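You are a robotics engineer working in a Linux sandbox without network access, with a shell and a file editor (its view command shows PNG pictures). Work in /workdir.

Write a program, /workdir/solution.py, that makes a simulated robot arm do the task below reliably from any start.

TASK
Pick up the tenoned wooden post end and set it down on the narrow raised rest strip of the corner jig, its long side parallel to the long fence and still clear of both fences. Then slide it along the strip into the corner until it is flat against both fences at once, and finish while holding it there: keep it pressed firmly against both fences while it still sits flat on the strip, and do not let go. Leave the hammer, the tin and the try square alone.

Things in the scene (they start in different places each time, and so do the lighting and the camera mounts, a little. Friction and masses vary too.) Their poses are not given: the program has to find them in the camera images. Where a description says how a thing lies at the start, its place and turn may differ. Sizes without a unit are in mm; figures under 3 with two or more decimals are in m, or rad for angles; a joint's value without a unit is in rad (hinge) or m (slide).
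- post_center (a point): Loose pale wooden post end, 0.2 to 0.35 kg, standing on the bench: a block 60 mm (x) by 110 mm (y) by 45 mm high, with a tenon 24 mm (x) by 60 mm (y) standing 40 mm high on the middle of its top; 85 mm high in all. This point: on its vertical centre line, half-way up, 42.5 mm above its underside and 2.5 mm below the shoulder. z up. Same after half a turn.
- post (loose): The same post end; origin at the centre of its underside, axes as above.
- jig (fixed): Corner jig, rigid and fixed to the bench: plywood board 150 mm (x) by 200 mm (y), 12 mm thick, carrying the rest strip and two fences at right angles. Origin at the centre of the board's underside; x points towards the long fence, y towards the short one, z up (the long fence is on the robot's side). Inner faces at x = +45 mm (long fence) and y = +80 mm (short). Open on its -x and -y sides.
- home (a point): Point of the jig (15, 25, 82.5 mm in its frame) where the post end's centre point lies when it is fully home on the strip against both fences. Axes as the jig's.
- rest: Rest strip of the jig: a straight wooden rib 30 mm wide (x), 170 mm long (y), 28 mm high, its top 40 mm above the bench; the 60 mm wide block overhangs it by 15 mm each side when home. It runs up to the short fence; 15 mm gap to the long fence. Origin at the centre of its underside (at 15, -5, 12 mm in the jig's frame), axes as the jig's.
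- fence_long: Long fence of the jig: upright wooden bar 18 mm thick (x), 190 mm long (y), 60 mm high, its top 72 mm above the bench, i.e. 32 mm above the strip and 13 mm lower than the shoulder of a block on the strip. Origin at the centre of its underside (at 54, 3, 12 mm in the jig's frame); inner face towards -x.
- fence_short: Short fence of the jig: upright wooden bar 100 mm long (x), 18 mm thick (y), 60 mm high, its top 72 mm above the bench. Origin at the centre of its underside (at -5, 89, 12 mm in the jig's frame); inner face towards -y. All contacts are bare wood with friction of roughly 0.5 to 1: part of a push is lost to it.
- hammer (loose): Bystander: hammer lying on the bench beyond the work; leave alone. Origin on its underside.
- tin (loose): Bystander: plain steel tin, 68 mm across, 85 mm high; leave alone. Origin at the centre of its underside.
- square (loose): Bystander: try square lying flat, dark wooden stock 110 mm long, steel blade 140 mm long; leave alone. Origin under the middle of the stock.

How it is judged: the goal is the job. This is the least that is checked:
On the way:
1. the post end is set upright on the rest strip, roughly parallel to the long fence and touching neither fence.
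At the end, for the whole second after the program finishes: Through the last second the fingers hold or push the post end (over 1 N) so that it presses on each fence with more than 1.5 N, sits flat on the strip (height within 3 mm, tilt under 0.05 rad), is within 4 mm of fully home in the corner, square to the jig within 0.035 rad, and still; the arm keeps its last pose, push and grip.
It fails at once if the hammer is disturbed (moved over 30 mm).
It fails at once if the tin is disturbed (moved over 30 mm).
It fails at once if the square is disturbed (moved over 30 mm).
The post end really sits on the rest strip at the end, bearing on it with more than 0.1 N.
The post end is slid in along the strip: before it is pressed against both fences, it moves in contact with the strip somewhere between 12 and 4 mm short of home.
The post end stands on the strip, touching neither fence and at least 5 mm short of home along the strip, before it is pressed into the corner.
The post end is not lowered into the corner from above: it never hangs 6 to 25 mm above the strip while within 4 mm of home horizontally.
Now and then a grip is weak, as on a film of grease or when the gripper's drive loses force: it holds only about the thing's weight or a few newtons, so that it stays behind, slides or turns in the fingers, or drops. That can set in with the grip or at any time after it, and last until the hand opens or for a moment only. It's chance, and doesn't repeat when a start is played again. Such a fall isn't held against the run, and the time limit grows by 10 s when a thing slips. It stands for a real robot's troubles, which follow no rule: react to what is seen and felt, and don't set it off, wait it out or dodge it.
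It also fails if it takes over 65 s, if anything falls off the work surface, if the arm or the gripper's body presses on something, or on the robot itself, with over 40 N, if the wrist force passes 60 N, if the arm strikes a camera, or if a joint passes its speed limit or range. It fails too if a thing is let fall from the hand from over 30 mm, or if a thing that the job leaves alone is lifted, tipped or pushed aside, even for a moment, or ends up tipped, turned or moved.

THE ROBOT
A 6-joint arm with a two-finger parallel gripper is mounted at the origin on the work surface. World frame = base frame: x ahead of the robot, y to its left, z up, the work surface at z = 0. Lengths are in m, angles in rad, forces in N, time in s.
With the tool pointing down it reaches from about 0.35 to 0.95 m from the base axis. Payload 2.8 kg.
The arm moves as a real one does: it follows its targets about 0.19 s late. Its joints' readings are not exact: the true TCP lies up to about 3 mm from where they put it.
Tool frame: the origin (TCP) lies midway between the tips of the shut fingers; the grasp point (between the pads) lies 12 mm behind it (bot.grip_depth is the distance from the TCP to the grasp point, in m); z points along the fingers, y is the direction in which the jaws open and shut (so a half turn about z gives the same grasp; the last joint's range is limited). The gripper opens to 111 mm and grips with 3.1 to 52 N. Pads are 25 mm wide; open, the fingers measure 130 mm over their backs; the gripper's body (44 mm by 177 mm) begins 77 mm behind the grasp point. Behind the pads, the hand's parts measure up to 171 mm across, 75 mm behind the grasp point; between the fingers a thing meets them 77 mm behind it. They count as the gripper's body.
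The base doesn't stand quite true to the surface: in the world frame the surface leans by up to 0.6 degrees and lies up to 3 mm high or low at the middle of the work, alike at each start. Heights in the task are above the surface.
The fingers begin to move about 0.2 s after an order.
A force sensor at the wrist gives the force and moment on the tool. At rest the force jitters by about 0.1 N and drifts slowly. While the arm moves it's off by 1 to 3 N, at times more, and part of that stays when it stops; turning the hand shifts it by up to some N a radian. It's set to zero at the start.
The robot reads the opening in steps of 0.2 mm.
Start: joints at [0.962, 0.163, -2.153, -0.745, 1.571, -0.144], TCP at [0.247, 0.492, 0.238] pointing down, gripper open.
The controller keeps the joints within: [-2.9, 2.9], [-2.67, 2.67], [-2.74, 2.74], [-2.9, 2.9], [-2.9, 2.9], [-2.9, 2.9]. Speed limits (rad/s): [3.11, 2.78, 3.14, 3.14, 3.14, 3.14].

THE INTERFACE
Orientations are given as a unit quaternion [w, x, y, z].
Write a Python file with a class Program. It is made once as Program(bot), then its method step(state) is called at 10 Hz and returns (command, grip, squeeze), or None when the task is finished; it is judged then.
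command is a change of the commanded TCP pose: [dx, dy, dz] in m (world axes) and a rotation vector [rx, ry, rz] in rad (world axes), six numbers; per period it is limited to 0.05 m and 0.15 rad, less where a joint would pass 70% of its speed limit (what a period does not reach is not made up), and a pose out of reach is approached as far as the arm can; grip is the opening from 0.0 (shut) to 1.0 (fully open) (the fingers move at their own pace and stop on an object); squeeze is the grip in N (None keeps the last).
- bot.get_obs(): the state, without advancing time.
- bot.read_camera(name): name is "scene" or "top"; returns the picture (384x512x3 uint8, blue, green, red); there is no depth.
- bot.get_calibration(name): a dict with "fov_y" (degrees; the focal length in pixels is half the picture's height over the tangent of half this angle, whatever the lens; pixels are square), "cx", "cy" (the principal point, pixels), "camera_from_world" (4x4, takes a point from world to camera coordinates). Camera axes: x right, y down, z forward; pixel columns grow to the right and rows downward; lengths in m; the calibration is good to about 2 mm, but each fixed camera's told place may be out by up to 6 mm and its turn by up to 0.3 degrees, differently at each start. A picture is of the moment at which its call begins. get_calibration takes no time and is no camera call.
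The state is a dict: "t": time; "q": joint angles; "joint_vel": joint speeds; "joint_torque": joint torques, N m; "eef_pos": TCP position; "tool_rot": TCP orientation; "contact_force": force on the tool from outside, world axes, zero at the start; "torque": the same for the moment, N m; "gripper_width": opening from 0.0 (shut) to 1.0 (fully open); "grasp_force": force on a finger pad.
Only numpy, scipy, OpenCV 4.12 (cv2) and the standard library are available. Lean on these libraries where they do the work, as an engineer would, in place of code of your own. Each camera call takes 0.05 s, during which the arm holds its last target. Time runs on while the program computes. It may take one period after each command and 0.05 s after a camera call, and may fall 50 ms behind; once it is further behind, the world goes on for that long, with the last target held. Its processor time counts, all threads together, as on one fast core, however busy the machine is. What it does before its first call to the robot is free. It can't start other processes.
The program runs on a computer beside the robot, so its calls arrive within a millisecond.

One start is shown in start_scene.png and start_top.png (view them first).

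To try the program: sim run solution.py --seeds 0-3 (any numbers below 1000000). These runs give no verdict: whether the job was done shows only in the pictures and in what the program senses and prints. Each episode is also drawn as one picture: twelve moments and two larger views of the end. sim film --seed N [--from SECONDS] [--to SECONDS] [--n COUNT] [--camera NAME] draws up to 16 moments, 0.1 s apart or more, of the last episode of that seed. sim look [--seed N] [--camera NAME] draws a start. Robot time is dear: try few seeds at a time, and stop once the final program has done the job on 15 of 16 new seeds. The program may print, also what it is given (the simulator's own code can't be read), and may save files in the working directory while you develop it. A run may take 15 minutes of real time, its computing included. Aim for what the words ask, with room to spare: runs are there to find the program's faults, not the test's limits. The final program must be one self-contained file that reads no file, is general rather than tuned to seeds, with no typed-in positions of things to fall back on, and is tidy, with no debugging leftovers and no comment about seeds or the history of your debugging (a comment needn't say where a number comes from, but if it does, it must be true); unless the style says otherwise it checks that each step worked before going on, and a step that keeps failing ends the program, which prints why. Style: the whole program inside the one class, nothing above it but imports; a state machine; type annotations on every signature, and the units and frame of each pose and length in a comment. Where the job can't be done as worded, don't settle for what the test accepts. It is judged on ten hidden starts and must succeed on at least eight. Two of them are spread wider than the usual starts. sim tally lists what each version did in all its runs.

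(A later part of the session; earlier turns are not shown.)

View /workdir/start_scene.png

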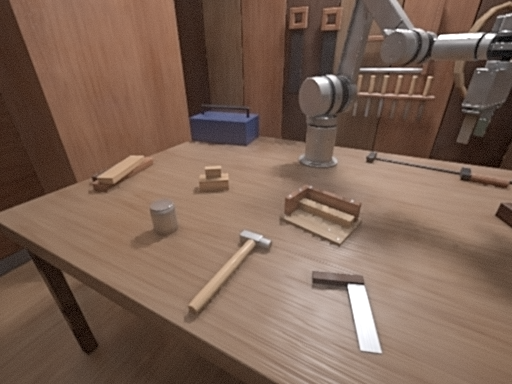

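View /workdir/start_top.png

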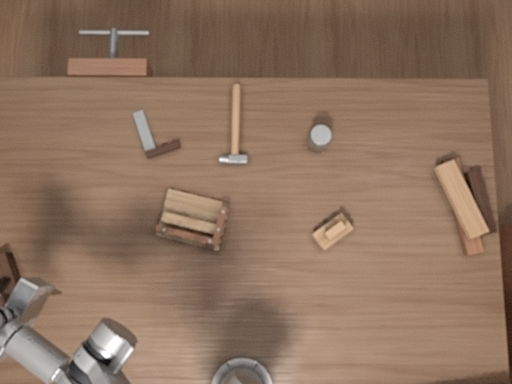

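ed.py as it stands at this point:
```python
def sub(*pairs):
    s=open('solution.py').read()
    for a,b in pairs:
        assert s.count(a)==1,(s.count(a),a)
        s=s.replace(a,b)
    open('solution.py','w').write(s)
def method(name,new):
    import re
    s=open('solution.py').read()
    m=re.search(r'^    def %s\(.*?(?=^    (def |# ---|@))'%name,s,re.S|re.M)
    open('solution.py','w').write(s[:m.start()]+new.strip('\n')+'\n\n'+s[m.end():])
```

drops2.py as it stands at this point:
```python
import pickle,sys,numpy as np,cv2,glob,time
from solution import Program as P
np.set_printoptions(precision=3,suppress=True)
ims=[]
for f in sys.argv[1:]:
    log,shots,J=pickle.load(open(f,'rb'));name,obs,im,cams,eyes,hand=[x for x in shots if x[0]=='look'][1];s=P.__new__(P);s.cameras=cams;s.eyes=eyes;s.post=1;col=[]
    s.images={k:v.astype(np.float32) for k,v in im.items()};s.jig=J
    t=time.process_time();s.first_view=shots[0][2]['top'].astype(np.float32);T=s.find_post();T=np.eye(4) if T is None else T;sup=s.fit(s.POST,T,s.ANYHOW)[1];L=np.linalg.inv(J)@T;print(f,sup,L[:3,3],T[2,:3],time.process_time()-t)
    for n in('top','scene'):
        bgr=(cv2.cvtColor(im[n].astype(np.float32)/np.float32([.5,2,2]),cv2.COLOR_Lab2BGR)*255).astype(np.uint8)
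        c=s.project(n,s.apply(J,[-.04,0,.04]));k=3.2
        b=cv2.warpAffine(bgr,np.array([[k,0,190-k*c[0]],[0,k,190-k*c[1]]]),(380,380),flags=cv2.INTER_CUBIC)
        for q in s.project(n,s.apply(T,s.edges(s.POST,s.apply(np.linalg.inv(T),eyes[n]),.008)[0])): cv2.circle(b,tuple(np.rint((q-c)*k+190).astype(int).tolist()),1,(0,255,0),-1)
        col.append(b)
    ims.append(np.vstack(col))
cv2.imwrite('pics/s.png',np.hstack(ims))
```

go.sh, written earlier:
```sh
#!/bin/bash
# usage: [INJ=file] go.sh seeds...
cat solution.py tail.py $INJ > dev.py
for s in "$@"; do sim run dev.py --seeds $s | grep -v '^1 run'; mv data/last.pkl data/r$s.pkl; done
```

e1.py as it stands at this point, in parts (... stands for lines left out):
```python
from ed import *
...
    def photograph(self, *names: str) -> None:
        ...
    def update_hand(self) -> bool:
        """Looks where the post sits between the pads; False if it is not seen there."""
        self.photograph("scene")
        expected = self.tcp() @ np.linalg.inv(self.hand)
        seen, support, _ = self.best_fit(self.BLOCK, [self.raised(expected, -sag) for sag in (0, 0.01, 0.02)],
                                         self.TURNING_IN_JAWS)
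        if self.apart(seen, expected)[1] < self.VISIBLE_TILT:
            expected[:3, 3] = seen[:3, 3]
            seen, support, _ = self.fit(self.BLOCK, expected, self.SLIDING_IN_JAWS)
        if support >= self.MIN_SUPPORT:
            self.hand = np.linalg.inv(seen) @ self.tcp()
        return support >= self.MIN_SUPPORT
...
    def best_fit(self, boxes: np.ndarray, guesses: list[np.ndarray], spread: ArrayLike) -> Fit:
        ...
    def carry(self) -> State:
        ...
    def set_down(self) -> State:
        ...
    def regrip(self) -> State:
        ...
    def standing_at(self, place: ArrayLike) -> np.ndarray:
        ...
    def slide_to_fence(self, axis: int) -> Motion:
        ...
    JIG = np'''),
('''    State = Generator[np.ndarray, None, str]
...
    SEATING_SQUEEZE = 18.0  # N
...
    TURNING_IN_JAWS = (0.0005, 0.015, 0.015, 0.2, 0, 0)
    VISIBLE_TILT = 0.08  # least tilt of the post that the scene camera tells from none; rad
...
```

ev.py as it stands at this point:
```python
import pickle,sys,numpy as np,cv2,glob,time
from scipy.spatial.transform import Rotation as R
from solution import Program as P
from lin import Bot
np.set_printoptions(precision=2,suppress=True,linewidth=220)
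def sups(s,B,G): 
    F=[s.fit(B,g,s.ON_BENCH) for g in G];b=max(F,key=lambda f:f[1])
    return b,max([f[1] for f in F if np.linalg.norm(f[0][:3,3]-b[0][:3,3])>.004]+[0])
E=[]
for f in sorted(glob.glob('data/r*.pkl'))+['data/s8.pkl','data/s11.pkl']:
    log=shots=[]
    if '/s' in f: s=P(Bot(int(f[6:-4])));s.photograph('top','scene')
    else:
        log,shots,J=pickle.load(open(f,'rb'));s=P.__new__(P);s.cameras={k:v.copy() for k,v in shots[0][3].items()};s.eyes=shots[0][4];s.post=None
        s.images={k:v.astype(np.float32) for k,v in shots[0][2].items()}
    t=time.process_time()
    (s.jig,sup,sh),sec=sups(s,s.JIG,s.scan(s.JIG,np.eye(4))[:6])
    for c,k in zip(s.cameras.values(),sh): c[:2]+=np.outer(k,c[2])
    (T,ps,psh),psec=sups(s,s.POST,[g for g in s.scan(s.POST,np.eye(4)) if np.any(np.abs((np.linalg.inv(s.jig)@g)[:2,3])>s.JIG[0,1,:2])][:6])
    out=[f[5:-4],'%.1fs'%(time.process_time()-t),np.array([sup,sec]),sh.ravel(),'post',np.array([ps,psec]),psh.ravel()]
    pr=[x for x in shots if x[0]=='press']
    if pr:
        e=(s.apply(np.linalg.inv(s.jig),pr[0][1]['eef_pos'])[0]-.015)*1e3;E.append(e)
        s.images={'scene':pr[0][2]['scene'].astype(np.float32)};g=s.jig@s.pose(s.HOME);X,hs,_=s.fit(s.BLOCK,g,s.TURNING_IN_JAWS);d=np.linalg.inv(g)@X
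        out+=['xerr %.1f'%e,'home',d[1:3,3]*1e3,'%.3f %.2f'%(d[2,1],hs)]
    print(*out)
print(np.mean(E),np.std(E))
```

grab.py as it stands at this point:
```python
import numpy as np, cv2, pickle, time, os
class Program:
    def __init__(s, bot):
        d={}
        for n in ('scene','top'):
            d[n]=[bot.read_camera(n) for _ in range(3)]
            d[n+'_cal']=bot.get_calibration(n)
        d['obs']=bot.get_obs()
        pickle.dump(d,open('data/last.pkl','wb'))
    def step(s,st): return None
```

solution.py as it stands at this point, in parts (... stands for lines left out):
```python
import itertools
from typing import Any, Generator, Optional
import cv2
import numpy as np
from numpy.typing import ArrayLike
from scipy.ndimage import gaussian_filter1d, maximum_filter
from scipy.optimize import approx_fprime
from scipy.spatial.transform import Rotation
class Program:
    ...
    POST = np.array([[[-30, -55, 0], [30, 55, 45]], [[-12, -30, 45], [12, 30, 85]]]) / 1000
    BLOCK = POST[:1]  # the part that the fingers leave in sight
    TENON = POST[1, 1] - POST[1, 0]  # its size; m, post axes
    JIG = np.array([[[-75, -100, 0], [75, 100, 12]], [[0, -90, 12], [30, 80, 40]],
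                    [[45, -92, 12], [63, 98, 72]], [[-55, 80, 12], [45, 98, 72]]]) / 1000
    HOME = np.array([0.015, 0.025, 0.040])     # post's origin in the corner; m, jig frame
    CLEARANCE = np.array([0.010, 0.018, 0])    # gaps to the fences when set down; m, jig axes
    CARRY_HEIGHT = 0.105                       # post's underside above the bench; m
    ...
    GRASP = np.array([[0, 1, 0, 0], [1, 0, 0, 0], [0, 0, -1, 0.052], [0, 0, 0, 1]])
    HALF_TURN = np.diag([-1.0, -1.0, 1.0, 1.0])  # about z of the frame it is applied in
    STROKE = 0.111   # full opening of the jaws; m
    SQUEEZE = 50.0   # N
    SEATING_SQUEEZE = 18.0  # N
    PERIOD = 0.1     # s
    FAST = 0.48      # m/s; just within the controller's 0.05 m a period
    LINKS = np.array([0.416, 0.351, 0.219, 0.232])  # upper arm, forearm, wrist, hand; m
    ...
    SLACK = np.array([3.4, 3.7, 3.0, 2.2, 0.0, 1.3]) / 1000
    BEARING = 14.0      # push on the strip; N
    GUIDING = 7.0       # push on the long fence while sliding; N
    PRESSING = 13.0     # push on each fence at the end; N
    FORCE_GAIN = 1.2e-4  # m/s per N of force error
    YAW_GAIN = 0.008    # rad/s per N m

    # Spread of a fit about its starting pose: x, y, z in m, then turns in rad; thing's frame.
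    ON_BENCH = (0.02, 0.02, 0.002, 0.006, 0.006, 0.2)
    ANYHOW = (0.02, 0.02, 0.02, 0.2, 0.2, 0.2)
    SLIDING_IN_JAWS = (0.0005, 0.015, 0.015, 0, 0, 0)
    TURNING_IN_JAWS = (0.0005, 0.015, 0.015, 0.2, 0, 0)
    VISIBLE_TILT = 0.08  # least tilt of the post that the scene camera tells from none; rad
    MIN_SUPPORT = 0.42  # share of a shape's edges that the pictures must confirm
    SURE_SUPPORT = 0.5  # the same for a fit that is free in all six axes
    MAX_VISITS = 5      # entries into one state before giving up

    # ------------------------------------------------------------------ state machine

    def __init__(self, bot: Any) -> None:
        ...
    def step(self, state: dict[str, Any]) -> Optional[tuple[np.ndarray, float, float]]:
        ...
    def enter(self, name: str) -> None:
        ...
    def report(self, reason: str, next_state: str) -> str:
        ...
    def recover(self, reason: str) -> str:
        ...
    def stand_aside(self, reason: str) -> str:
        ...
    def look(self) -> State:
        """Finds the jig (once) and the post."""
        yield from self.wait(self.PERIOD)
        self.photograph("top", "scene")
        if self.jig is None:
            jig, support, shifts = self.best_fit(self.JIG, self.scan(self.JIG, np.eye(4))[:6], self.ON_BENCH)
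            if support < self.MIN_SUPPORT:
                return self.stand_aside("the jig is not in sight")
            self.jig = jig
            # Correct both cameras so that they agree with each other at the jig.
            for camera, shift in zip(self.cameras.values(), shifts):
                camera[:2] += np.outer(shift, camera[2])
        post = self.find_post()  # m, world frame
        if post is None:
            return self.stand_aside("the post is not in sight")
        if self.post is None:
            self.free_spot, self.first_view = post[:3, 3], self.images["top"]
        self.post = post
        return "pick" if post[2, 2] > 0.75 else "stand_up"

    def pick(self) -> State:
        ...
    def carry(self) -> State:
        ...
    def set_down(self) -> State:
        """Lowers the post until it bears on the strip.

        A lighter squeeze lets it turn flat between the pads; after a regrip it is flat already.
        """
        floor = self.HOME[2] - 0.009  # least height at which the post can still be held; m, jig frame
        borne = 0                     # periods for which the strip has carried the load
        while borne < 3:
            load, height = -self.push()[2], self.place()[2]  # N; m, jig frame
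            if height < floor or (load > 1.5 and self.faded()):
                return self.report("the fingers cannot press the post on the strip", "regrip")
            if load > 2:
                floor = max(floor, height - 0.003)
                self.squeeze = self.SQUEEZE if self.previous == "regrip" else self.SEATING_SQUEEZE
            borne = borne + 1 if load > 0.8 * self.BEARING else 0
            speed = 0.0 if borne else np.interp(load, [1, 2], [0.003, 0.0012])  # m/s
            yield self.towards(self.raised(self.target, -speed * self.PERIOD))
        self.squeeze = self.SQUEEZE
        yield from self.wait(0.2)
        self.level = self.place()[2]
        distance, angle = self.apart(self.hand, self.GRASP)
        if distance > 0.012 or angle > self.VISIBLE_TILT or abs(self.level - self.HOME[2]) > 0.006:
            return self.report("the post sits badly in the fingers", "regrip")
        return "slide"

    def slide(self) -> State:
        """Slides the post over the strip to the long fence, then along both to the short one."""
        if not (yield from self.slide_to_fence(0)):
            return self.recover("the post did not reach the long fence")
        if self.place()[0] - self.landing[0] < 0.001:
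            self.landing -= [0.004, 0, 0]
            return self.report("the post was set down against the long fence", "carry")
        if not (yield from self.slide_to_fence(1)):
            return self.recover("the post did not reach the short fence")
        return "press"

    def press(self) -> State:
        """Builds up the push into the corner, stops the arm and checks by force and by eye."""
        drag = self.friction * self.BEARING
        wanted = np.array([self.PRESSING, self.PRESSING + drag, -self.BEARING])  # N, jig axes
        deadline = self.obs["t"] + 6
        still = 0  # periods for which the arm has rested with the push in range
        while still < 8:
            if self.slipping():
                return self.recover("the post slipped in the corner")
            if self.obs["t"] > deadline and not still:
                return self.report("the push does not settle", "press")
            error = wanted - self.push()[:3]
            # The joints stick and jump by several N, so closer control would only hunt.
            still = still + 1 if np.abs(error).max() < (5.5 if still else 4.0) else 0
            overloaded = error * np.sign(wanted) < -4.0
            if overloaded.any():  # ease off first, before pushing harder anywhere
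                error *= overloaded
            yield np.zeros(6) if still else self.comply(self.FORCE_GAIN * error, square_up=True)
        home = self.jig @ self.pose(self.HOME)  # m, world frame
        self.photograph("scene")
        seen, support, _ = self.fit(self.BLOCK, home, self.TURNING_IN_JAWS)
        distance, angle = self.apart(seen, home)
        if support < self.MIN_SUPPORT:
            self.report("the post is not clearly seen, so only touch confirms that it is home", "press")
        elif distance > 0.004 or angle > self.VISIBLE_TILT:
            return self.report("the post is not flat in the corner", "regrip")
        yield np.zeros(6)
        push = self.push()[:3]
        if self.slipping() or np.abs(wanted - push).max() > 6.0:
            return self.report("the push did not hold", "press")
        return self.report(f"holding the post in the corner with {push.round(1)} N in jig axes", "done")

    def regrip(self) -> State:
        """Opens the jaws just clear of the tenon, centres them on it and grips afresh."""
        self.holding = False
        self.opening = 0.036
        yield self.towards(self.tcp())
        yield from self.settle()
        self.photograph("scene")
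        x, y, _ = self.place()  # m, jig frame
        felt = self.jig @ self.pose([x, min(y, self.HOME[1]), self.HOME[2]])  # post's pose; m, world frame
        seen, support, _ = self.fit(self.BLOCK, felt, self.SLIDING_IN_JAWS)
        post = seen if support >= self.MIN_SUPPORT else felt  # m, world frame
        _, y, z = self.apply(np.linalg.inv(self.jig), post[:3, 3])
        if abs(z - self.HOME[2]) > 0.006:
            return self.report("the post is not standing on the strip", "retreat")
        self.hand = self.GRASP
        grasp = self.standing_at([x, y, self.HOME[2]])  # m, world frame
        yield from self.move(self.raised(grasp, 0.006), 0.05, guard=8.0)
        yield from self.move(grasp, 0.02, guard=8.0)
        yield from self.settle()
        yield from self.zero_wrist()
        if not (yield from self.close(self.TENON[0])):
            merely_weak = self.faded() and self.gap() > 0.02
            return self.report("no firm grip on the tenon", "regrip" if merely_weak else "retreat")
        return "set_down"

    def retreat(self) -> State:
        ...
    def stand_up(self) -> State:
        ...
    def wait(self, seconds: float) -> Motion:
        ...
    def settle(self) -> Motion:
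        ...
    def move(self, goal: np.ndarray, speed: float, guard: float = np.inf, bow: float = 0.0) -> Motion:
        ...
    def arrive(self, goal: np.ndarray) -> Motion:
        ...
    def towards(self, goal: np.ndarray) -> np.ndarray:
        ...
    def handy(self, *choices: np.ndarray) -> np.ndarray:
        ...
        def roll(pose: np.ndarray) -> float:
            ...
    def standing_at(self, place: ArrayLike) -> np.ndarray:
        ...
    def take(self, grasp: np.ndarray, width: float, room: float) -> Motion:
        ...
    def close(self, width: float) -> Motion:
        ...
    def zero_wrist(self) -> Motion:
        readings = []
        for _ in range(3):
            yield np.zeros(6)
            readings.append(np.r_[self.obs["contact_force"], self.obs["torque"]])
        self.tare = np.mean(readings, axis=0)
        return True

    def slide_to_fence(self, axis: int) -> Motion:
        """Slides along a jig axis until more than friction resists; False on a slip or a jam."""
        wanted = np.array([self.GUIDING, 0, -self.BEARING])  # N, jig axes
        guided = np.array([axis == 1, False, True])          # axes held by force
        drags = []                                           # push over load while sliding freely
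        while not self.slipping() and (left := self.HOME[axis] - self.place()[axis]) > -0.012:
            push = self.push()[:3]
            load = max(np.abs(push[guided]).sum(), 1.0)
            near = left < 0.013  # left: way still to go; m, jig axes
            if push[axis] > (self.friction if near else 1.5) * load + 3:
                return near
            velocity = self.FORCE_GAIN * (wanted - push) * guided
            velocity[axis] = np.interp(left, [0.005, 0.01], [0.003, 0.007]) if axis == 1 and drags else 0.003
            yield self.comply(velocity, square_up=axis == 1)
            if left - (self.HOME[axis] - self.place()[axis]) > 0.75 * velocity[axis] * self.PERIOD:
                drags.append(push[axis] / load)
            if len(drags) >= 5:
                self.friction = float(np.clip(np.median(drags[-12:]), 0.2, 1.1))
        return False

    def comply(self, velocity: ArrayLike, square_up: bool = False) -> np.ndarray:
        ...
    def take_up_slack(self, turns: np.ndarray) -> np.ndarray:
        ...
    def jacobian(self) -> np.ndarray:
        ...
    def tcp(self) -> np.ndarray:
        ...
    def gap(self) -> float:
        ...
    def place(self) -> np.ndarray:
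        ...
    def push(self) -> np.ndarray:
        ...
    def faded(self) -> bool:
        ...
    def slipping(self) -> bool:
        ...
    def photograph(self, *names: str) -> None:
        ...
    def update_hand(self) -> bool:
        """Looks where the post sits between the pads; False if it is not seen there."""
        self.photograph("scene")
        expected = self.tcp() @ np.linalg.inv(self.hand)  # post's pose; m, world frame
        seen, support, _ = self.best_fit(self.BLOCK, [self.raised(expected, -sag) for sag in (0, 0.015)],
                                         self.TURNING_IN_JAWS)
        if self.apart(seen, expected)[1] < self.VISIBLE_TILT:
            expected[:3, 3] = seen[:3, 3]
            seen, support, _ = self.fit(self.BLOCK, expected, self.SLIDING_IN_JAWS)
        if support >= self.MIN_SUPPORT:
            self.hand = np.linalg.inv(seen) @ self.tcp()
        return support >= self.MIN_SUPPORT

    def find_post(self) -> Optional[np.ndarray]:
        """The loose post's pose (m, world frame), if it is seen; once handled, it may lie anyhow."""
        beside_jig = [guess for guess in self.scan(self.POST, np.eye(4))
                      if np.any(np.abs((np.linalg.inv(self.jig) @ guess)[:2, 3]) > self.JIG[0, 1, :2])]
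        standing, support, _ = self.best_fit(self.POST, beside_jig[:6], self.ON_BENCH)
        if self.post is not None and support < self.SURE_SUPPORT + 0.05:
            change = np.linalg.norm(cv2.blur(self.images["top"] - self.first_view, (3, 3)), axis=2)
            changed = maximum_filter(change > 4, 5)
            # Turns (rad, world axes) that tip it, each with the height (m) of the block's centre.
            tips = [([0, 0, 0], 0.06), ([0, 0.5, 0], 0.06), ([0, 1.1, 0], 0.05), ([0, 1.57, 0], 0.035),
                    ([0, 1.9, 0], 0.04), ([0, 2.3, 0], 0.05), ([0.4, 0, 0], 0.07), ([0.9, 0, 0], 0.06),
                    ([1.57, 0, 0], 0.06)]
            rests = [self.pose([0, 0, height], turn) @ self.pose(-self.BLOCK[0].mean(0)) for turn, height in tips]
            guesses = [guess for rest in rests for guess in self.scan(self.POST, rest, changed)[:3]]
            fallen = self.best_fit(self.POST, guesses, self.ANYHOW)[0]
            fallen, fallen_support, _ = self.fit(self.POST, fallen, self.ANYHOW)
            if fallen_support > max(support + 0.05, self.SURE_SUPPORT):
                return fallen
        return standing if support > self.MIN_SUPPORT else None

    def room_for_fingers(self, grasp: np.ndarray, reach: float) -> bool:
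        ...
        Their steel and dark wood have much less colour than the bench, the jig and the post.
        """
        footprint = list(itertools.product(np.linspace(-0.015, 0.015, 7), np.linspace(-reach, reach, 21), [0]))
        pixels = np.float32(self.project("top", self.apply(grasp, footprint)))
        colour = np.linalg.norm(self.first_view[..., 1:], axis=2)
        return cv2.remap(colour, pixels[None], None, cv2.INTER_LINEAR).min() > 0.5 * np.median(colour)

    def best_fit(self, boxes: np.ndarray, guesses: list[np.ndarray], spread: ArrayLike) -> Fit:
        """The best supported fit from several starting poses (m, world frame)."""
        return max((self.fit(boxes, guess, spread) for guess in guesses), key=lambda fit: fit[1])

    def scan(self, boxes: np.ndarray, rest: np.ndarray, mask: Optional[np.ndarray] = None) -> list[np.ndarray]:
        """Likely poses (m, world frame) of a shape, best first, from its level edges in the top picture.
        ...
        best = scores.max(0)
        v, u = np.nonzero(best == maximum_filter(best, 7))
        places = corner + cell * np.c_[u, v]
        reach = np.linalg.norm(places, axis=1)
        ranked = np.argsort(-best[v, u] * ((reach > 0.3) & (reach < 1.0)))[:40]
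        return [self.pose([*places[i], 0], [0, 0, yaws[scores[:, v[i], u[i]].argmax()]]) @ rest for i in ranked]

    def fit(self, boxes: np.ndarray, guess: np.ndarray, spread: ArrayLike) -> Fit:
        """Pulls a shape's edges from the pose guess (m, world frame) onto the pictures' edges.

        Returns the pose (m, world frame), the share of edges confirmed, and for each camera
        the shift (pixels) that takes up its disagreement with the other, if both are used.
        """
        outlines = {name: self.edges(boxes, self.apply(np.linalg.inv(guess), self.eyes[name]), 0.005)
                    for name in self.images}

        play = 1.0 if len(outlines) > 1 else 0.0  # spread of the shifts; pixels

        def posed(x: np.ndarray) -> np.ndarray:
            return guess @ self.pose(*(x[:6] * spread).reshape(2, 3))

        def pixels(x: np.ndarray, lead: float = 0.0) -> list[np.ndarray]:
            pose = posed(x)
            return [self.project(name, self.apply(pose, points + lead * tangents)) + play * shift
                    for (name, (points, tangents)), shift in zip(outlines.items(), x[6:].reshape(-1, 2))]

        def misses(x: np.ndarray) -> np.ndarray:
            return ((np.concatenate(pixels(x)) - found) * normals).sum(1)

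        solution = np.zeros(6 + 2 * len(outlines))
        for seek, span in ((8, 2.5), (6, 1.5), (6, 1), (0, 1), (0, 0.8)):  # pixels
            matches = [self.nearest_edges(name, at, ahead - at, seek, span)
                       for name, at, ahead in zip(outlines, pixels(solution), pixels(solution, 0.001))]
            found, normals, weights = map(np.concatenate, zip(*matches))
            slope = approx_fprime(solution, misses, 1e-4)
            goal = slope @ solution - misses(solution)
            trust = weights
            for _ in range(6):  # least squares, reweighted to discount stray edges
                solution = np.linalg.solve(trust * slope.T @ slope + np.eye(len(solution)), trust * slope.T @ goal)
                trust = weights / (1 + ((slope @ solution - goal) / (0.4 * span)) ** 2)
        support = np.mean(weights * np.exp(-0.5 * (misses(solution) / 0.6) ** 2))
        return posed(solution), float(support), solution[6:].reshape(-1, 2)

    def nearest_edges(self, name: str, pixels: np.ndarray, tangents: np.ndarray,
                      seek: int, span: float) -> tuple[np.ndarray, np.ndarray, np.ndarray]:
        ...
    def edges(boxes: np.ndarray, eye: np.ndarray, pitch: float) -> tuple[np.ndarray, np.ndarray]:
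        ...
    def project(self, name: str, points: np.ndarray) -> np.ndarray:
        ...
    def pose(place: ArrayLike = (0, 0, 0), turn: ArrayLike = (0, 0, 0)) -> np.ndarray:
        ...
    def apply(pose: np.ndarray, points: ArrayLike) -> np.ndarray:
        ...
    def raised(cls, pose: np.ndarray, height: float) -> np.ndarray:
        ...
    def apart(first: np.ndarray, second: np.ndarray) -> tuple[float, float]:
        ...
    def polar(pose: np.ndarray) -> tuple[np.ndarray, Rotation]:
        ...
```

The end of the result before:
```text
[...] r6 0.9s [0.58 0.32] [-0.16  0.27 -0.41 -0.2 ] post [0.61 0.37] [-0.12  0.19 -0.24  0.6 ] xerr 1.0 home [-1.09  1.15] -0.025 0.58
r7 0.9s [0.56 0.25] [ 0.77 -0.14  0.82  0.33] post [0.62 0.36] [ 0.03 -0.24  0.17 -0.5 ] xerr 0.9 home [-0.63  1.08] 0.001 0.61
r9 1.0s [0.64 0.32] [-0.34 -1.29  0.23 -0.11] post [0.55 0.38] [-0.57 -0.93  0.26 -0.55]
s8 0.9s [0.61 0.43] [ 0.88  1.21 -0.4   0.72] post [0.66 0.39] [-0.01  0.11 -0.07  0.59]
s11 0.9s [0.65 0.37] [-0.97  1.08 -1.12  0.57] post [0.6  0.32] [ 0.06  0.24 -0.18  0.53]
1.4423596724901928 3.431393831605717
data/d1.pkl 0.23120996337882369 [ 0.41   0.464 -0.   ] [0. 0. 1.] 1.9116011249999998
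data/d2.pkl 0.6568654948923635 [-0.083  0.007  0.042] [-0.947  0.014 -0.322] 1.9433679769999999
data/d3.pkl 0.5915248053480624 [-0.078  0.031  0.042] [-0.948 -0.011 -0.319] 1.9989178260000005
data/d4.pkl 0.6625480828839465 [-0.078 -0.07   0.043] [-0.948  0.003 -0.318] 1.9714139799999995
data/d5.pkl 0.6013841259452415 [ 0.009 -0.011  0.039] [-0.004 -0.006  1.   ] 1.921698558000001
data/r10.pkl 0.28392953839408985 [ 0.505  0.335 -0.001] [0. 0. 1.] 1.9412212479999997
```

```bash
cd /workdir; cat > e14.py <<'E'
from ed import *
sub(('guess: np.ndarray, spread: ArrayLike) -> Fit','guess: np.ndarray, spread: ArrayLike, seek: int = 0) -> Fit'),
('guesses: list[np.ndarray], spread: ArrayLike) -> Fit','guesses: list[np.ndarray], spread: ArrayLike, seek: int = 0) -> Fit'),
('self.fit(boxes, guess, spread) for','self.fit(boxes, guess, spread, seek) for'),
('for seek, span in ((8, 2.5), (6, 1.5), (6, 1), (0, 1), (0, 0.8)):','for leap, span in ((seek, 3), (seek, 2), (seek, 1.5), (0, 1), (0, 1), (0, 0.8)):'),
('ahead - at, seek, span)','ahead - at, leap, span)'),
('''        Returns the pose (m, world frame), the share''','''        In each picture the outline may first leap by up to seek pixels.
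        Returns the pose (m, world frame), the share'''),
('''            jig, support, shifts = self.best_fit(self.JIG, self.scan(self.JIG, np.eye(4))[:6], self.ON_BENCH)
''','''            guesses = self.scan(self.JIG, np.eye(4))[:6]  # m, world frame
            jig, support, shifts = self.best_fit(self.JIG, guesses, self.ON_BENCH, self.DISAGREEMENT)
'''),
('beside_jig[:6], self.ON_BENCH)','beside_jig[:6], self.ON_BENCH, self.DISAGREEMENT)'),
('''    MIN_SUPPORT =''','''    DISAGREEMENT = 8    # most by which the two cameras' calibrations are taken to differ; pixels
    MIN_SUPPORT ='''),
('for sag in (0, 0.015)],\n                                         self.TURNING_IN_JAWS)','for sag in (0, 0.01, 0.02)],\n                                         self.TURNING_IN_JAWS, seek=3)'),
('(0.02, 0.02, 0.002, 0.006','(0.02, 0.02, 0.003, 0.006'),
('''        self.photograph("scene")
        x, y, _ = self.place()  # m, jig frame
        felt = self.jig @ self.pose([x, min(y, self.HOME[1]), self.HOME[2]])  # post's pose; m, world frame
        seen, support, _ = self.fit(self.BLOCK, felt, self.SLIDING_IN_JAWS)
        post = seen if support >= self.MIN_SUPPORT else felt  # m, world frame
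        _, y, z = self.apply(np.linalg.inv(self.jig), post[:3, 3])
        if abs(z - self.HOME[2]) > 0.006:
            return self.report("the post is not standing on the strip", "retreat")
''','''        x, y = self.place()[0], self.sight_along_strip()  # m, jig frame
'''),
('''    def find_post(self''','''    def sight_along_strip(self) -> float:
        """y of the post on the strip (m, jig frame): as seen, or going by the arm if it is not seen."""
        felt = self.place()  # m, jig frame
        self.photograph("scene")
        x, y, _ = np.minimum(felt, self.HOME)
        guesses = [self.jig @ self.pose([x, y + lead, self.HOME[2]]) for lead in (0.006, 0, -0.006, -0.014)]
        seen, support, _ = self.best_fit(self.BLOCK, guesses, self.SLIDING_IN_JAWS)
        return self.apply(np.linalg.inv(self.jig), seen[:3, 3])[1] if support >= self.MIN_SUPPORT else felt[1]

    def find_post(self'''),
('self.slide_to_fence(0))','self.slide_to_fence(0, self.HOME[0]))'),
('''        if not (yield from self.slide_to_fence(1)):''','''        way = self.HOME[1] - self.sight_along_strip()  # to the short fence; m, jig axes
        if not (yield from self.slide_to_fence(1, self.place()[1] + way)):'''),
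('''axis: int) -> Motion:
        """Slides along a jig axis until more than friction resists; False on a slip or a jam."""''','''axis: int, stop: float) -> Motion:
        """Slides along a jig axis until more than friction resists; False on a slip or a jam.

        The fence is expected to be met where the post's origin reaches stop (m, jig frame).
        """'''),
('(left := self.HOME[axis] - self.place()[axis]) > -0.012','(left := stop - self.place()[axis]) > -0.015'),
('''            velocity[axis] = np.interp(left, [0.005, 0.01], [0.003, 0.007]) if axis == 1 and drags else 0.003
''','''            cruise = 0.007 if drags else 0.003  # m/s; slow until the joints have broken loose
            velocity[axis] = np.interp(left, [0.003, 0.008], [0.0018, cruise]) if axis == 1 else 0.003
'''),
('left - (self.HOME[axis] - self.place()[axis])','left - (stop - self.place()[axis])'),
('abs(self.level - self.HOME[2]) > 0.006','not -0.006 < self.level - self.HOME[2] < 0.008'))
E
python3 e14.py; sed -i 's/s.fit(B,g,s.ON_BENCH)/s.fit(B,g,s.ON_BENCH,8)/' ev.py; OMP_NUM_THREADS=1 python3 ev.py; OMP_NUM_THREADS=1 python3 drops2.py data/d[1-5].pkl data/r10.pkl; ./go.sh 102 103 105 | grep -v '  fit'
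```

```text
r0 1.1s [0.69 0.39] [-0.23 -0.07 -0.27 -0.58] post [0.67 0.28] [-0.16  0.1  -0.15  0.02]
r1 1.1s [0.68 0.32] [-0.99  1.12 -1.71  1.25] post [0.59 0.27] [-0.51 -0.29 -0.08  0.08] xerr 4.9 home [ 0.87 -0.44] -0.015 0.59
r10 1.2s [0.64 0.35] [ 0.08  0.74 -0.05  0.38] post [0.62 0.26] [ 0.03  0.26 -0.16  0.66] xerr -2.6 home [-0.47  0.89] -0.005 0.58
r100 1.1s [0.65 0.42] [ 2.46  1.06  1.41 -0.28] post [0.58 0.32] [-0.34  0.44 -0.52  0.27] xerr 0.7 home [0.06 1.21] -0.006 0.63
r102 1.2s [0.66 0.35] [-1.84 -2.19 -0.27 -0.65] post [0.65 0.38] [0.44 0.01 0.42 1.05] xerr 1.0 home [-0.6   0.59] -0.021 0.58
r103 1.1s [0.66 0.29] [-0.87  0.51 -1.51  0.15] post [0.68 0.3 ] [-0.73 -0.03 -0.77 -0.16] xerr 9.5 home [ 1.33 -0.34] -0.014 0.62
r105 1.1s [0.6  0.36] [-2.25 -1.56 -0.81 -1.83] post [0.52 0.34] [ 0.16  0.45 -0.15  0.69] xerr 3.5 home [-0.01  0.84] -0.009 0.56
r2 1.1s [0.65 0.42] [-0.6  -1.2   0.36 -0.59] post [0.64 0.32] [ 0.2  -0.05  0.26  0.59] xerr -1.2 home [0.65 0.43] 0.006 0.59
r3 1.1s [0.57 0.28] [0.82 0.35 0.65 1.13] post [0.66 0.32] [-0.03 -0.34  0.21 -0.16] xerr 4.1 home [0.8  1.21] -0.004 0.63
r4 1.1s [0.63 0.34] [ 0.23 -0.23  0.21 -0.58] post [0.59 0.31] [-0.53  0.4  -0.8   0.03] xerr -4.4 home [-0.13  0.83] -0.008 0.57
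r5 1.1s [0.64 0.33] [-0.26  0.59 -0.97 -0.13] post [0.59 0.28] [ 0.38 -0.25  0.5  -0.54]
r6 1.1s [0.58 0.32] [-0.18  0.26 -0.41 -0.23] post [0.61 0.31] [-0.12  0.11 -0.21  0.45] xerr 1.1 home [-1.18  1.07] -0.026 0.58
r7 1.1s [0.57 0.28] [ 0.71 -0.08  0.89  0.15] post [0.62 0.3 ] [ 0.06 -0.14  0.15 -0.34] xerr 1.1 home [-0.72  1.15] 0.002 0.61
r9 1.1s [0.64 0.32] [-0.32 -1.29  0.25 -0.21] post [0.55 0.31] [-0.56 -0.83  0.22 -0.41]
s8 1.2s [0.61 0.36] [ 0.89  1.46 -0.35  0.55] post [0.67 0.35] [ 0.02  0.07 -0.03  0.54]
s11 1.2s [0.65 0.36] [-0.94  0.9  -1.23  0.5 ] post [0.61 0.31] [ 0.03  0.22 -0.2   0.45]
1.623697566703405 3.6530886014135873
data/d1.pkl 0.632202529336297 [-0.08   0.031  0.042] [-0.941  0.006 -0.338] 1.66395383
data/d2.pkl 0.654407496369508 [-0.083  0.007  0.042] [-0.947  0.013 -0.32 ] 1.6697348289999998
data/d3.pkl 0.5930042653827691 [-0.078  0.031  0.043] [-0.947 -0.01  -0.321] 1.596733944
data/d4.pkl 0.6595183827065848 [-0.078 -0.07   0.043] [-0.948  0.004 -0.317] 1.5675751030000002
data/d5.pkl 0.6150116049286876 [ 0.012 -0.011  0.04 ] [ 0.038 -0.001  0.999] 1.5612721109999992
data/r10.pkl 0.6049392295984461 [-0.076 -0.014  0.044] [-0.934 -0.002 -0.358] 1.553582196999999
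seed 102: ran (33.18 s, 1.18 s of it while the program computed)
  peaks (forces smoothed over 0.04 s; joint_speed as a share of its limit): {'wrist_N': 21.16, 'joint_speed': 0.24}
  printed:
      [0.0 look]
      [0.1 pick]
      [8.6 carry]
      [14.3 set_down]
      [17.9 slide] [ 3.9  6.1 40. ] [ -1.65  -2.14 -13.53  -0.04] mu 1.00
      [27.7 press] [15.6 25.7 40.1] [  7.78   7.56 -11.28   0.02] mu 0.21
    31.9 s: holding the post in the corner with [ 10.3  14.8 -13.5] N in jig axes -> done
      [31.9 done] [15.5 25.6 40.3] [ 10.33  14.8  -13.51   0.02] mu 0.21
seed 102 drawn, picture: /workdir/pics/film_53_102.png
seed 103: ran (42.38 s, 1.18 s of it while the program computed)
  peaks (forces smoothed over 0.04 s; joint_speed as a share of its limit): {'wrist_N': 34.2, 'joint_speed': 0.22}
  printed:
      [0.0 look]
      [0.1 pick]
      [7.6 carry]
      [13.3 set_down]
      [18.1 slide] [ 5.2  8.2 36.5] [ -1.03   1.54 -13.11   0.01] mu 1.00
    19.1 s: the post did not reach the long fence -> regrip
      [19.1 regrip] [ 8.4  6.8 35. ] [ 0.6  -0.11 -4.32 -0.  ] mu 1.00
      [22.7 set_down]
      [24.1 slide] [ 8.1  9.  39.2] [ -0.98   2.99 -13.42   0.  ] mu 1.00
      [36.2 press] [24.  30.1 39.2] [  4.77   9.51 -18.39   0.28] mu 0.22
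    41.1 s: holding the post in the corner with [  9.3  16.6 -17.1] N in jig axes -> done
      [41.1 done] [24.  29.8 39.1] [  9.34  16.59 -17.09   0.04] mu 0.22
seed 103 drawn, picture: /workdir/pics/film_54_103.png
seed 105: ran (34.22 s, 1.12 s of it while the program computed)
  peaks (forces smoothed over 0.04 s; joint_speed as a share of its limit): {'wrist_N': 20.15, 'joint_speed': 0.26}
  printed:
      [0.0 look]
      [0.1 pick]
      [8.8 carry]
      [14.3 set_down]
      [17.6 slide] [ 4.4  6.7 39.8] [ -2.51  -0.23 -11.31   0.  ] mu 1.00
      [29.0 press] [17.6 26.1 39.7] [  8.4    9.45 -11.5    0.07] mu 0.27
    32.9 s: holding the post in the corner with [ 10.5  13.7 -11.6] N in jig axes -> done
      [32.9 done] [17.6 26.7 39.7] [ 10.52  13.66 -11.59   0.04] mu 0.27
seed 105 drawn, picture: /workdir/pics/film_55_105.png
```

```bash
cd /workdir; awk 'length>120{print FNR": "length}' solution.py; md5sum solution.py; sim run solution.py --seeds 200-203; sim run solution.py --seeds 204-207
```

```text
5b1d1974ee399ccd9b579800b05eedcb  solution.py
seed 200: ran (41.1 s, 1.5 s of it while the program computed)
  peaks (forces smoothed over 0.04 s; joint_speed as a share of its limit): {'wrist_N': 22.13, 'joint_speed': 0.25}
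  printed:
    8.3 s: the post has left the fingers -> retreat
    39.8 s: holding the post in the corner with [  9.2  12.8 -10. ] N in jig axes -> done
seed 201: ran (40.48 s, 1.28 s of it while the program computed)
  peaks (forces smoothed over 0.04 s; joint_speed as a share of its limit): {'wrist_N': 24.22, 'joint_speed': 0.3}
  printed:
    16.2 s: the fingers cannot press the post on the strip -> regrip
    23.1 s: the post did not reach the long fence -> regrip
    39.2 s: holding the post in the corner with [ 12.7  13.4 -11. ] N in jig axes -> done
seed 202: ran (32.47 s, 1.27 s of it while the program computed)
  peaks (forces smoothed over 0.04 s; joint_speed as a share of its limit): {'wrist_N': 23.1, 'joint_speed': 0.27}
  printed:
    31.2 s: holding the post in the corner with [ 11.   14.  -11.7] N in jig axes -> done
seed 203: ran (30.51 s, 1.21 s of it while the program computed)
  peaks (forces smoothed over 0.04 s; joint_speed as a share of its limit): {'wrist_N': 21.87, 'joint_speed': 0.23}
  printed:
    29.2 s: holding the post in the corner with [  9.8  12.3 -11. ] N in jig axes -> done
seed 200 drawn, picture: /workdir/pics/film_59_200.png
seed 201 drawn, picture: /workdir/pics/film_59_201.png
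seed 202 drawn, picture: /workdir/pics/film_59_202.png
seed 203 drawn, picture: /workdir/pics/film_59_203.png
4 run
seed 204: ran (37.72 s, 1.22 s of it while the program computed)
  peaks (forces smoothed over 0.04 s; joint_speed as a share of its limit): {'wrist_N': 23.81, 'joint_speed': 0.28}
  printed:
    16.6 s: the fingers cannot press the post on the strip -> regrip
    36.4 s: holding the post in the corner with [ 10.1  16.1 -13.3] N in jig axes -> done
seed 205: ran (30.89 s, 1.19 s of it while the program computed)
  peaks (forces smoothed over 0.04 s; joint_speed as a share of its limit): {'wrist_N': 19.9, 'joint_speed': 0.27}
  printed:
    29.6 s: holding the post in the corner with [ 10.5  14.3 -11.3] N in jig axes -> done
seed 206: ran (52.89 s, 1.79 s of it while the program computed)
  peaks (forces smoothed over 0.04 s; joint_speed as a share of its limit): {'wrist_N': 19.57, 'joint_speed': 0.28}
  printed:
    8.5 s: the post has left the fingers -> retreat
    19.7 s: no firm grip on the tenon -> retreat
    51.6 s: holding the post in the corner with [ 10.8  13.5 -11.3] N in jig axes -> done
seed 207: ran (34.08 s, 1.18 s of it while the program computed)
  peaks (forces smoothed over 0.04 s; joint_speed as a share of its limit): {'wrist_N': 22.85, 'joint_speed': 0.25}
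  printed:
    17.1 s: the fingers cannot press the post on the strip -> regrip
    32.8 s: holding the post in the corner with [ 10.5  14.3 -12. ] N in jig axes -> done
seed 204 drawn, picture: /workdir/pics/film_63_204.png
seed 205 drawn, picture: /workdir/pics/film_63_205.png
seed 206 drawn, picture: /workdir/pics/film_63_206.png
seed 207 drawn, picture: /workdir/pics/film_63_207.png
4 run
```

```bash
cd /workdir; sim run solution.py --seeds 208-211; sim run solution.py --seeds 212-215
cat > ends.py <<'E'
import cv2,glob,numpy as np
t=[]
for s in range(200,216):
    im=cv2.imread(sorted(glob.glob(f'pics/film_*_{s}.png'))[0])[675:,600:]
    c=cv2.resize(im[130:340,200:510],None,fx=1.6,fy=1.6,interpolation=cv2.INTER_CUBIC);cv2.putText(c,str(s),(5,22),0,.7,(255,255,255),2);t.append(c)
cv2.imwrite('pics/ends.png',np.vstack([np.hstack(t[i:i+4]) for i in range(0,16,4)]))
E
python3 ends.py; sim tally | tail -3
cat > inj.py <<'E'
    def inject(s,r):
        if s.name in('slide','regrip','retreat'): pickle.dump((s.log,s.shots,s.jig),open('data/last.pkl','wb'));return None
        return r
E
INJ=inj.py ./go.sh 201 204 207 | grep -E 'seed.*ran|slide|regrip|retreat'
```

View /workdir/pics/ends.png

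```text
seed 208: ran (32.46 s, 1.26 s of it while the program computed)
  peaks (forces smoothed over 0.04 s; joint_speed as a share of its limit): {'wrist_N': 23.53, 'joint_speed': 0.25}
  printed:
    31.2 s: holding the post in the corner with [ 11.   14.1 -10.3] N in jig axes -> done
seed 209: ran (31.77 s, 1.27 s of it while the program computed)
  peaks (forces smoothed over 0.04 s; joint_speed as a share of its limit): {'wrist_N': 23.83, 'joint_speed': 0.34}
  printed:
    30.5 s: holding the post in the corner with [ 10.6  13.3 -10. ] N in jig axes -> done
seed 210: ran (32.65 s, 1.25 s of it while the program computed)
  peaks (forces smoothed over 0.04 s; joint_speed as a share of its limit): {'wrist_N': 25.2, 'joint_speed': 0.42}
  printed:
    31.4 s: holding the post in the corner with [  9.7  17.4 -11.2] N in jig axes -> done
seed 211: ran (31.4 s, 1.3 s of it while the program computed)
  peaks (forces smoothed over 0.04 s; joint_speed as a share of its limit): {'wrist_N': 23.62, 'joint_speed': 0.27}
  printed:
    30.1 s: holding the post in the corner with [ 11.   13.3 -11.3] N in jig axes -> done
seed 208 drawn, picture: /workdir/pics/film_67_208.png
seed 209 drawn, picture: /workdir/pics/film_67_209.png
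seed 210 drawn, picture: /workdir/pics/film_67_210.png
seed 211 drawn, picture: /workdir/pics/film_67_211.png
4 run
seed 212: ran (31.59 s, 1.19 s of it while the program computed)
  peaks (forces smoothed over 0.04 s; joint_speed as a share of its limit): {'wrist_N': 36.31, 'joint_speed': 0.26}
  printed:
    30.3 s: holding the post in the corner with [  8.5  16.3 -15.9] N in jig axes -> done
seed 213: ran (40.2 s, 1.5 s of it while the program computed)
  peaks (forces smoothed over 0.04 s; joint_speed as a share of its limit): {'wrist_N': 22.87, 'joint_speed': 0.24}
  printed:
    7.7 s: the post has left the fingers -> retreat
    38.9 s: holding the post in the corner with [  9.2  15.3 -12.4] N in jig axes -> done
seed 214: ran (34.07 s, 1.27 s of it while the program computed)
  peaks (forces smoothed over 0.04 s; joint_speed as a share of its limit): {'wrist_N': 23.87, 'joint_speed': 0.24}
  printed:
    32.8 s: holding the post in the corner with [ 14.4  13.8 -10.7] N in jig axes -> done
seed 215: ran (34.81 s, 1.21 s of it while the program computed)
  peaks (forces smoothed over 0.04 s; joint_speed as a share of its limit): {'wrist_N': 21.25, 'joint_speed': 0.28}
  printed:
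    33.5 s: holding the post in the corner with [ 10.2  15.  -14.3] N in jig axes -> done
seed 212 drawn, picture: /workdir/pics/film_71_212.png
seed 213 drawn, picture: /workdir/pics/film_71_213.png
seed 214 drawn, picture: /workdir/pics/film_71_214.png
seed 215 drawn, picture: /workdir/pics/film_71_215.png
4 run
version 26, dev.py: 1 runs, on seeds 100; peak wrist force 21 N, highest fall 68 mm, largest shift of a thing to be left alone 1 mm
version 27, dev.py: 3 runs, on seeds 102-103,105; peak wrist force 34 N, highest fall 0 mm, largest shift of a thing to be left alone 0 mm
version 28, solution.py as it stands: 16 runs, on seeds 200-215; peak wrist force 36 N, highest fall 0 mm, largest shift of a thing to be left alone 0 mm
seed 201: ran (9.12 s, 1.23 s of it while the program computed)
    7.8 s: the post has left the fingers -> retreat
      [7.8 retreat]
seed 204: ran (18.44 s, 1.14 s of it while the program computed)
      [17.1 slide] [ 4.2  6.4 38.8] [ -2.58  -1.75 -12.97   0.04] mu 1.00
seed 207: ran (17.3 s, 1.2 s of it while the program computed)
      [16.0 slide] [ 3.8  6.5 42.4] [ -1.91  -0.18 -12.33  -0.02] mu 1.00
```

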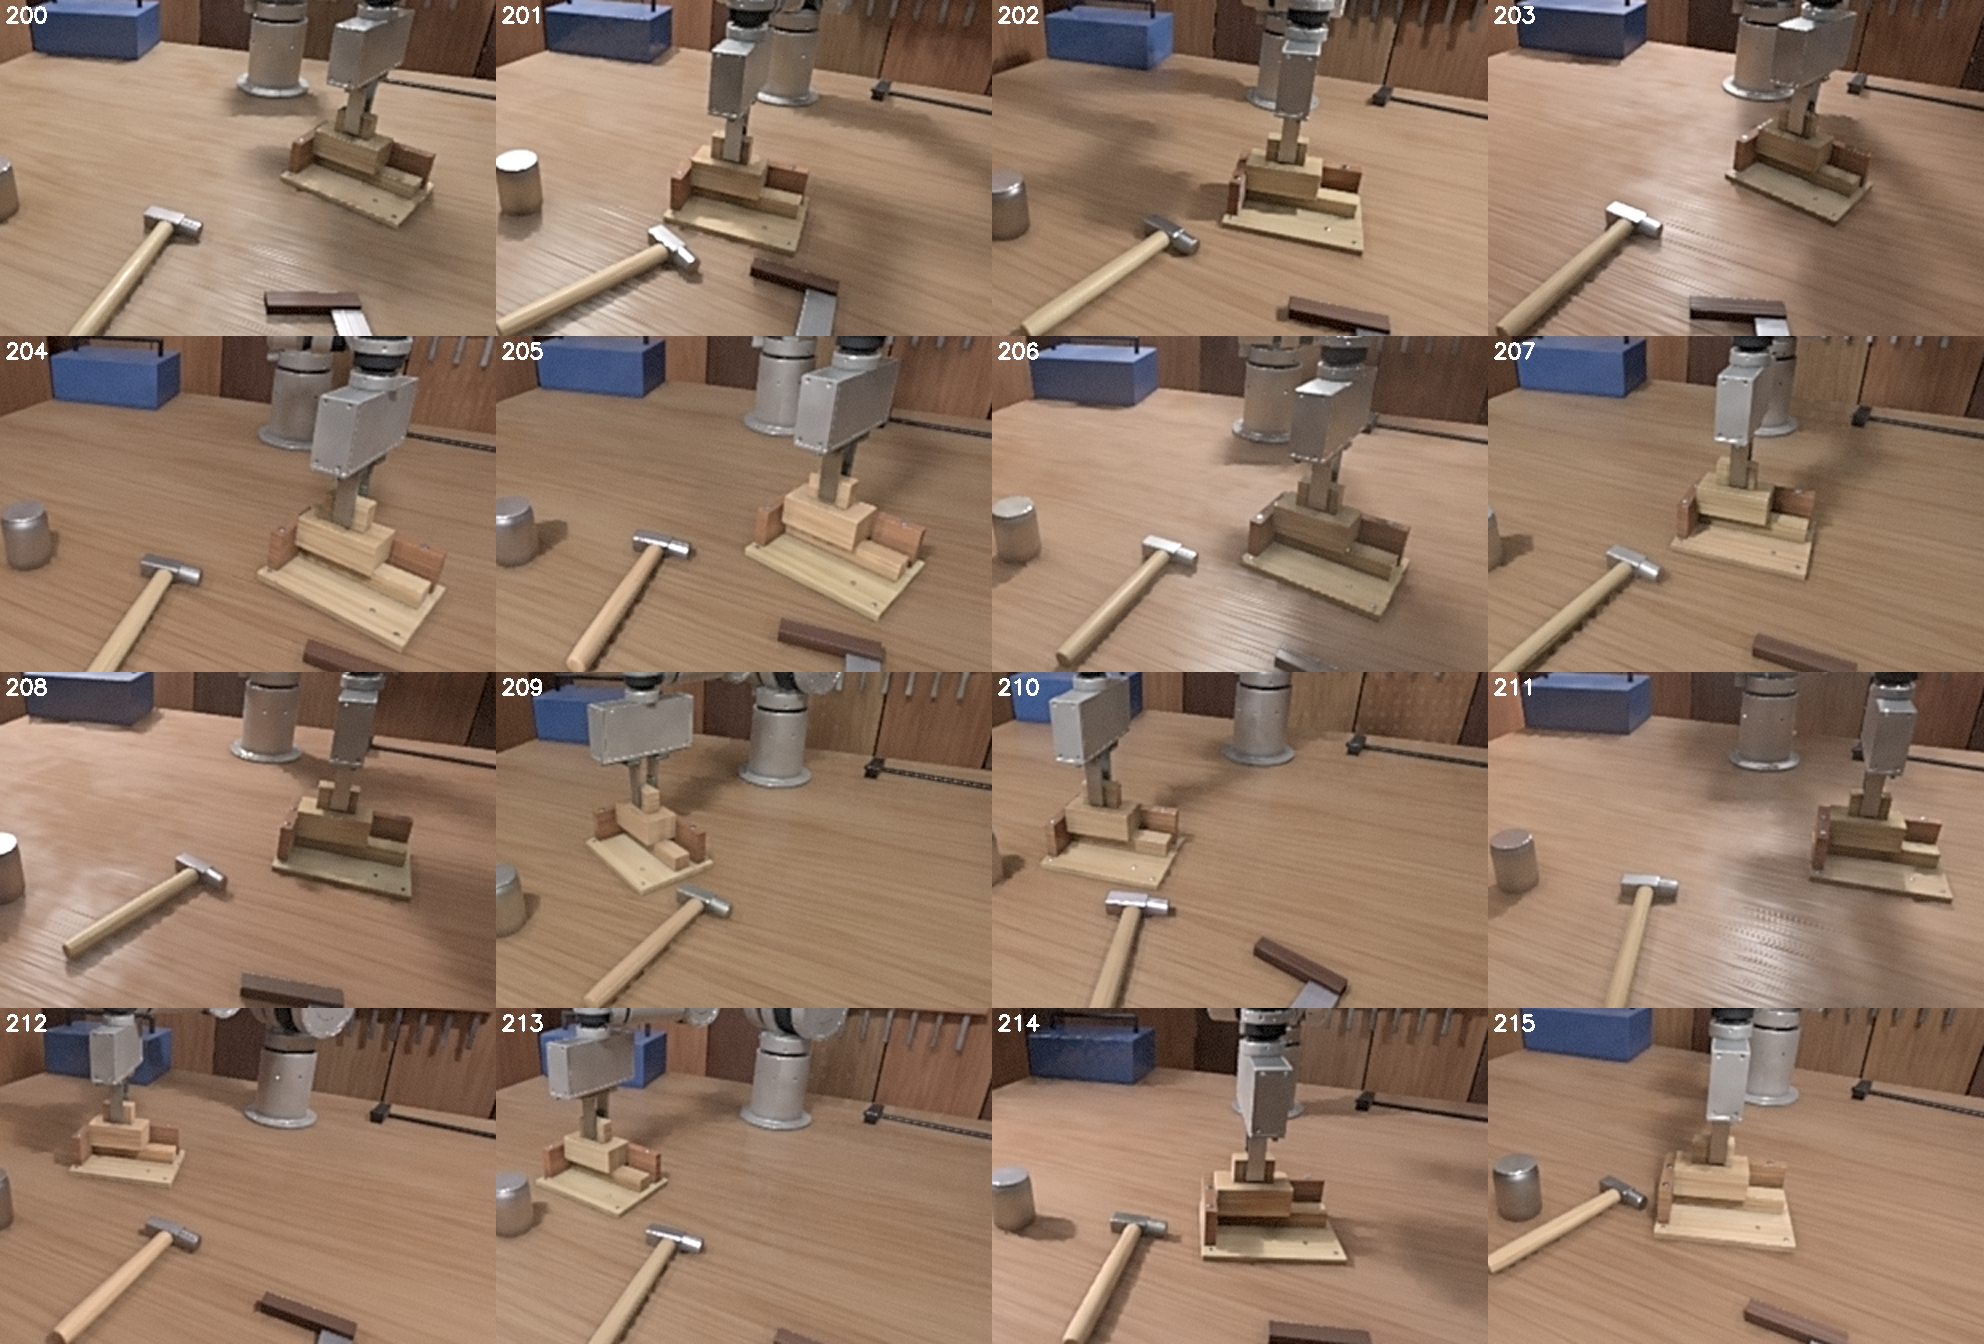

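```bash
cd /workdir; md5sum solution.py; sim tally | tail -12; mkdir -p dev; for f in *.py go.sh data; do [ $f = solution.py ] || mv $f dev/; done; rm -rf __pycache__; ls; wc -l solution.py; grep -niE 'seed|debug|pickle|open\(' solution.py
```

```text
5b1d1974ee399ccd9b579800b05eedcb  solution.py
version 18, dev.py: 1 runs, on seeds 10; peak wrist force 22 N, highest fall 34 mm, largest shift of a thing to be left alone 0 mm
version 19, dev.py: 1 runs, on seeds 9; peak wrist force 7 N, highest fall 24 mm, largest shift of a thing to be left alone 0 mm
version 20, dev.py: 1 runs, on seeds 3; peak wrist force 35 N, highest fall 0 mm, largest shift of a thing to be left alone 0 mm
version 21, dev.py: 1 runs, on seeds 4; peak wrist force 20 N, highest fall 0 mm, largest shift of a thing to be left alone 0 mm
version 22, dev.py: 1 runs, on seeds 3; peak wrist force 31 N, highest fall 0 mm, largest shift of a thing to be left alone 0 mm
version 23, dev.py: 1 runs, on seeds 4; peak wrist force 23 N, highest fall 0 mm, largest shift of a thing to be left alone 0 mm
version 24, solution.py: 8 runs, on seeds 100-107; peak wrist force 48 N, highest fall 1 mm, largest shift of a thing to be left alone 2 mm
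version 25, dev.py: 3 runs, on seeds 102-103,105; peak wrist force 38 N, highest fall 0 mm, largest shift of a thing to be left alone 0 mm
version 26, dev.py: 1 runs, on seeds 100; peak wrist force 21 N, highest fall 68 mm, largest shift of a thing to be left alone 1 mm
version 27, dev.py: 3 runs, on seeds 102-103,105; peak wrist force 34 N, highest fall 0 mm, largest shift of a thing to be left alone 0 mm
version 28, solution.py as it stands: 16 runs, on seeds 200-215; peak wrist force 36 N, highest fall 0 mm, largest shift of a thing to be left alone 0 mm
version 29, dev.py: 3 runs, on seeds 201,204,207; peak wrist force 10 N, highest fall 0 mm, largest shift of a thing to be left alone 0 mm
dev
pics
solution.py
start_scene.png
start_top.png
722 solution.py
```

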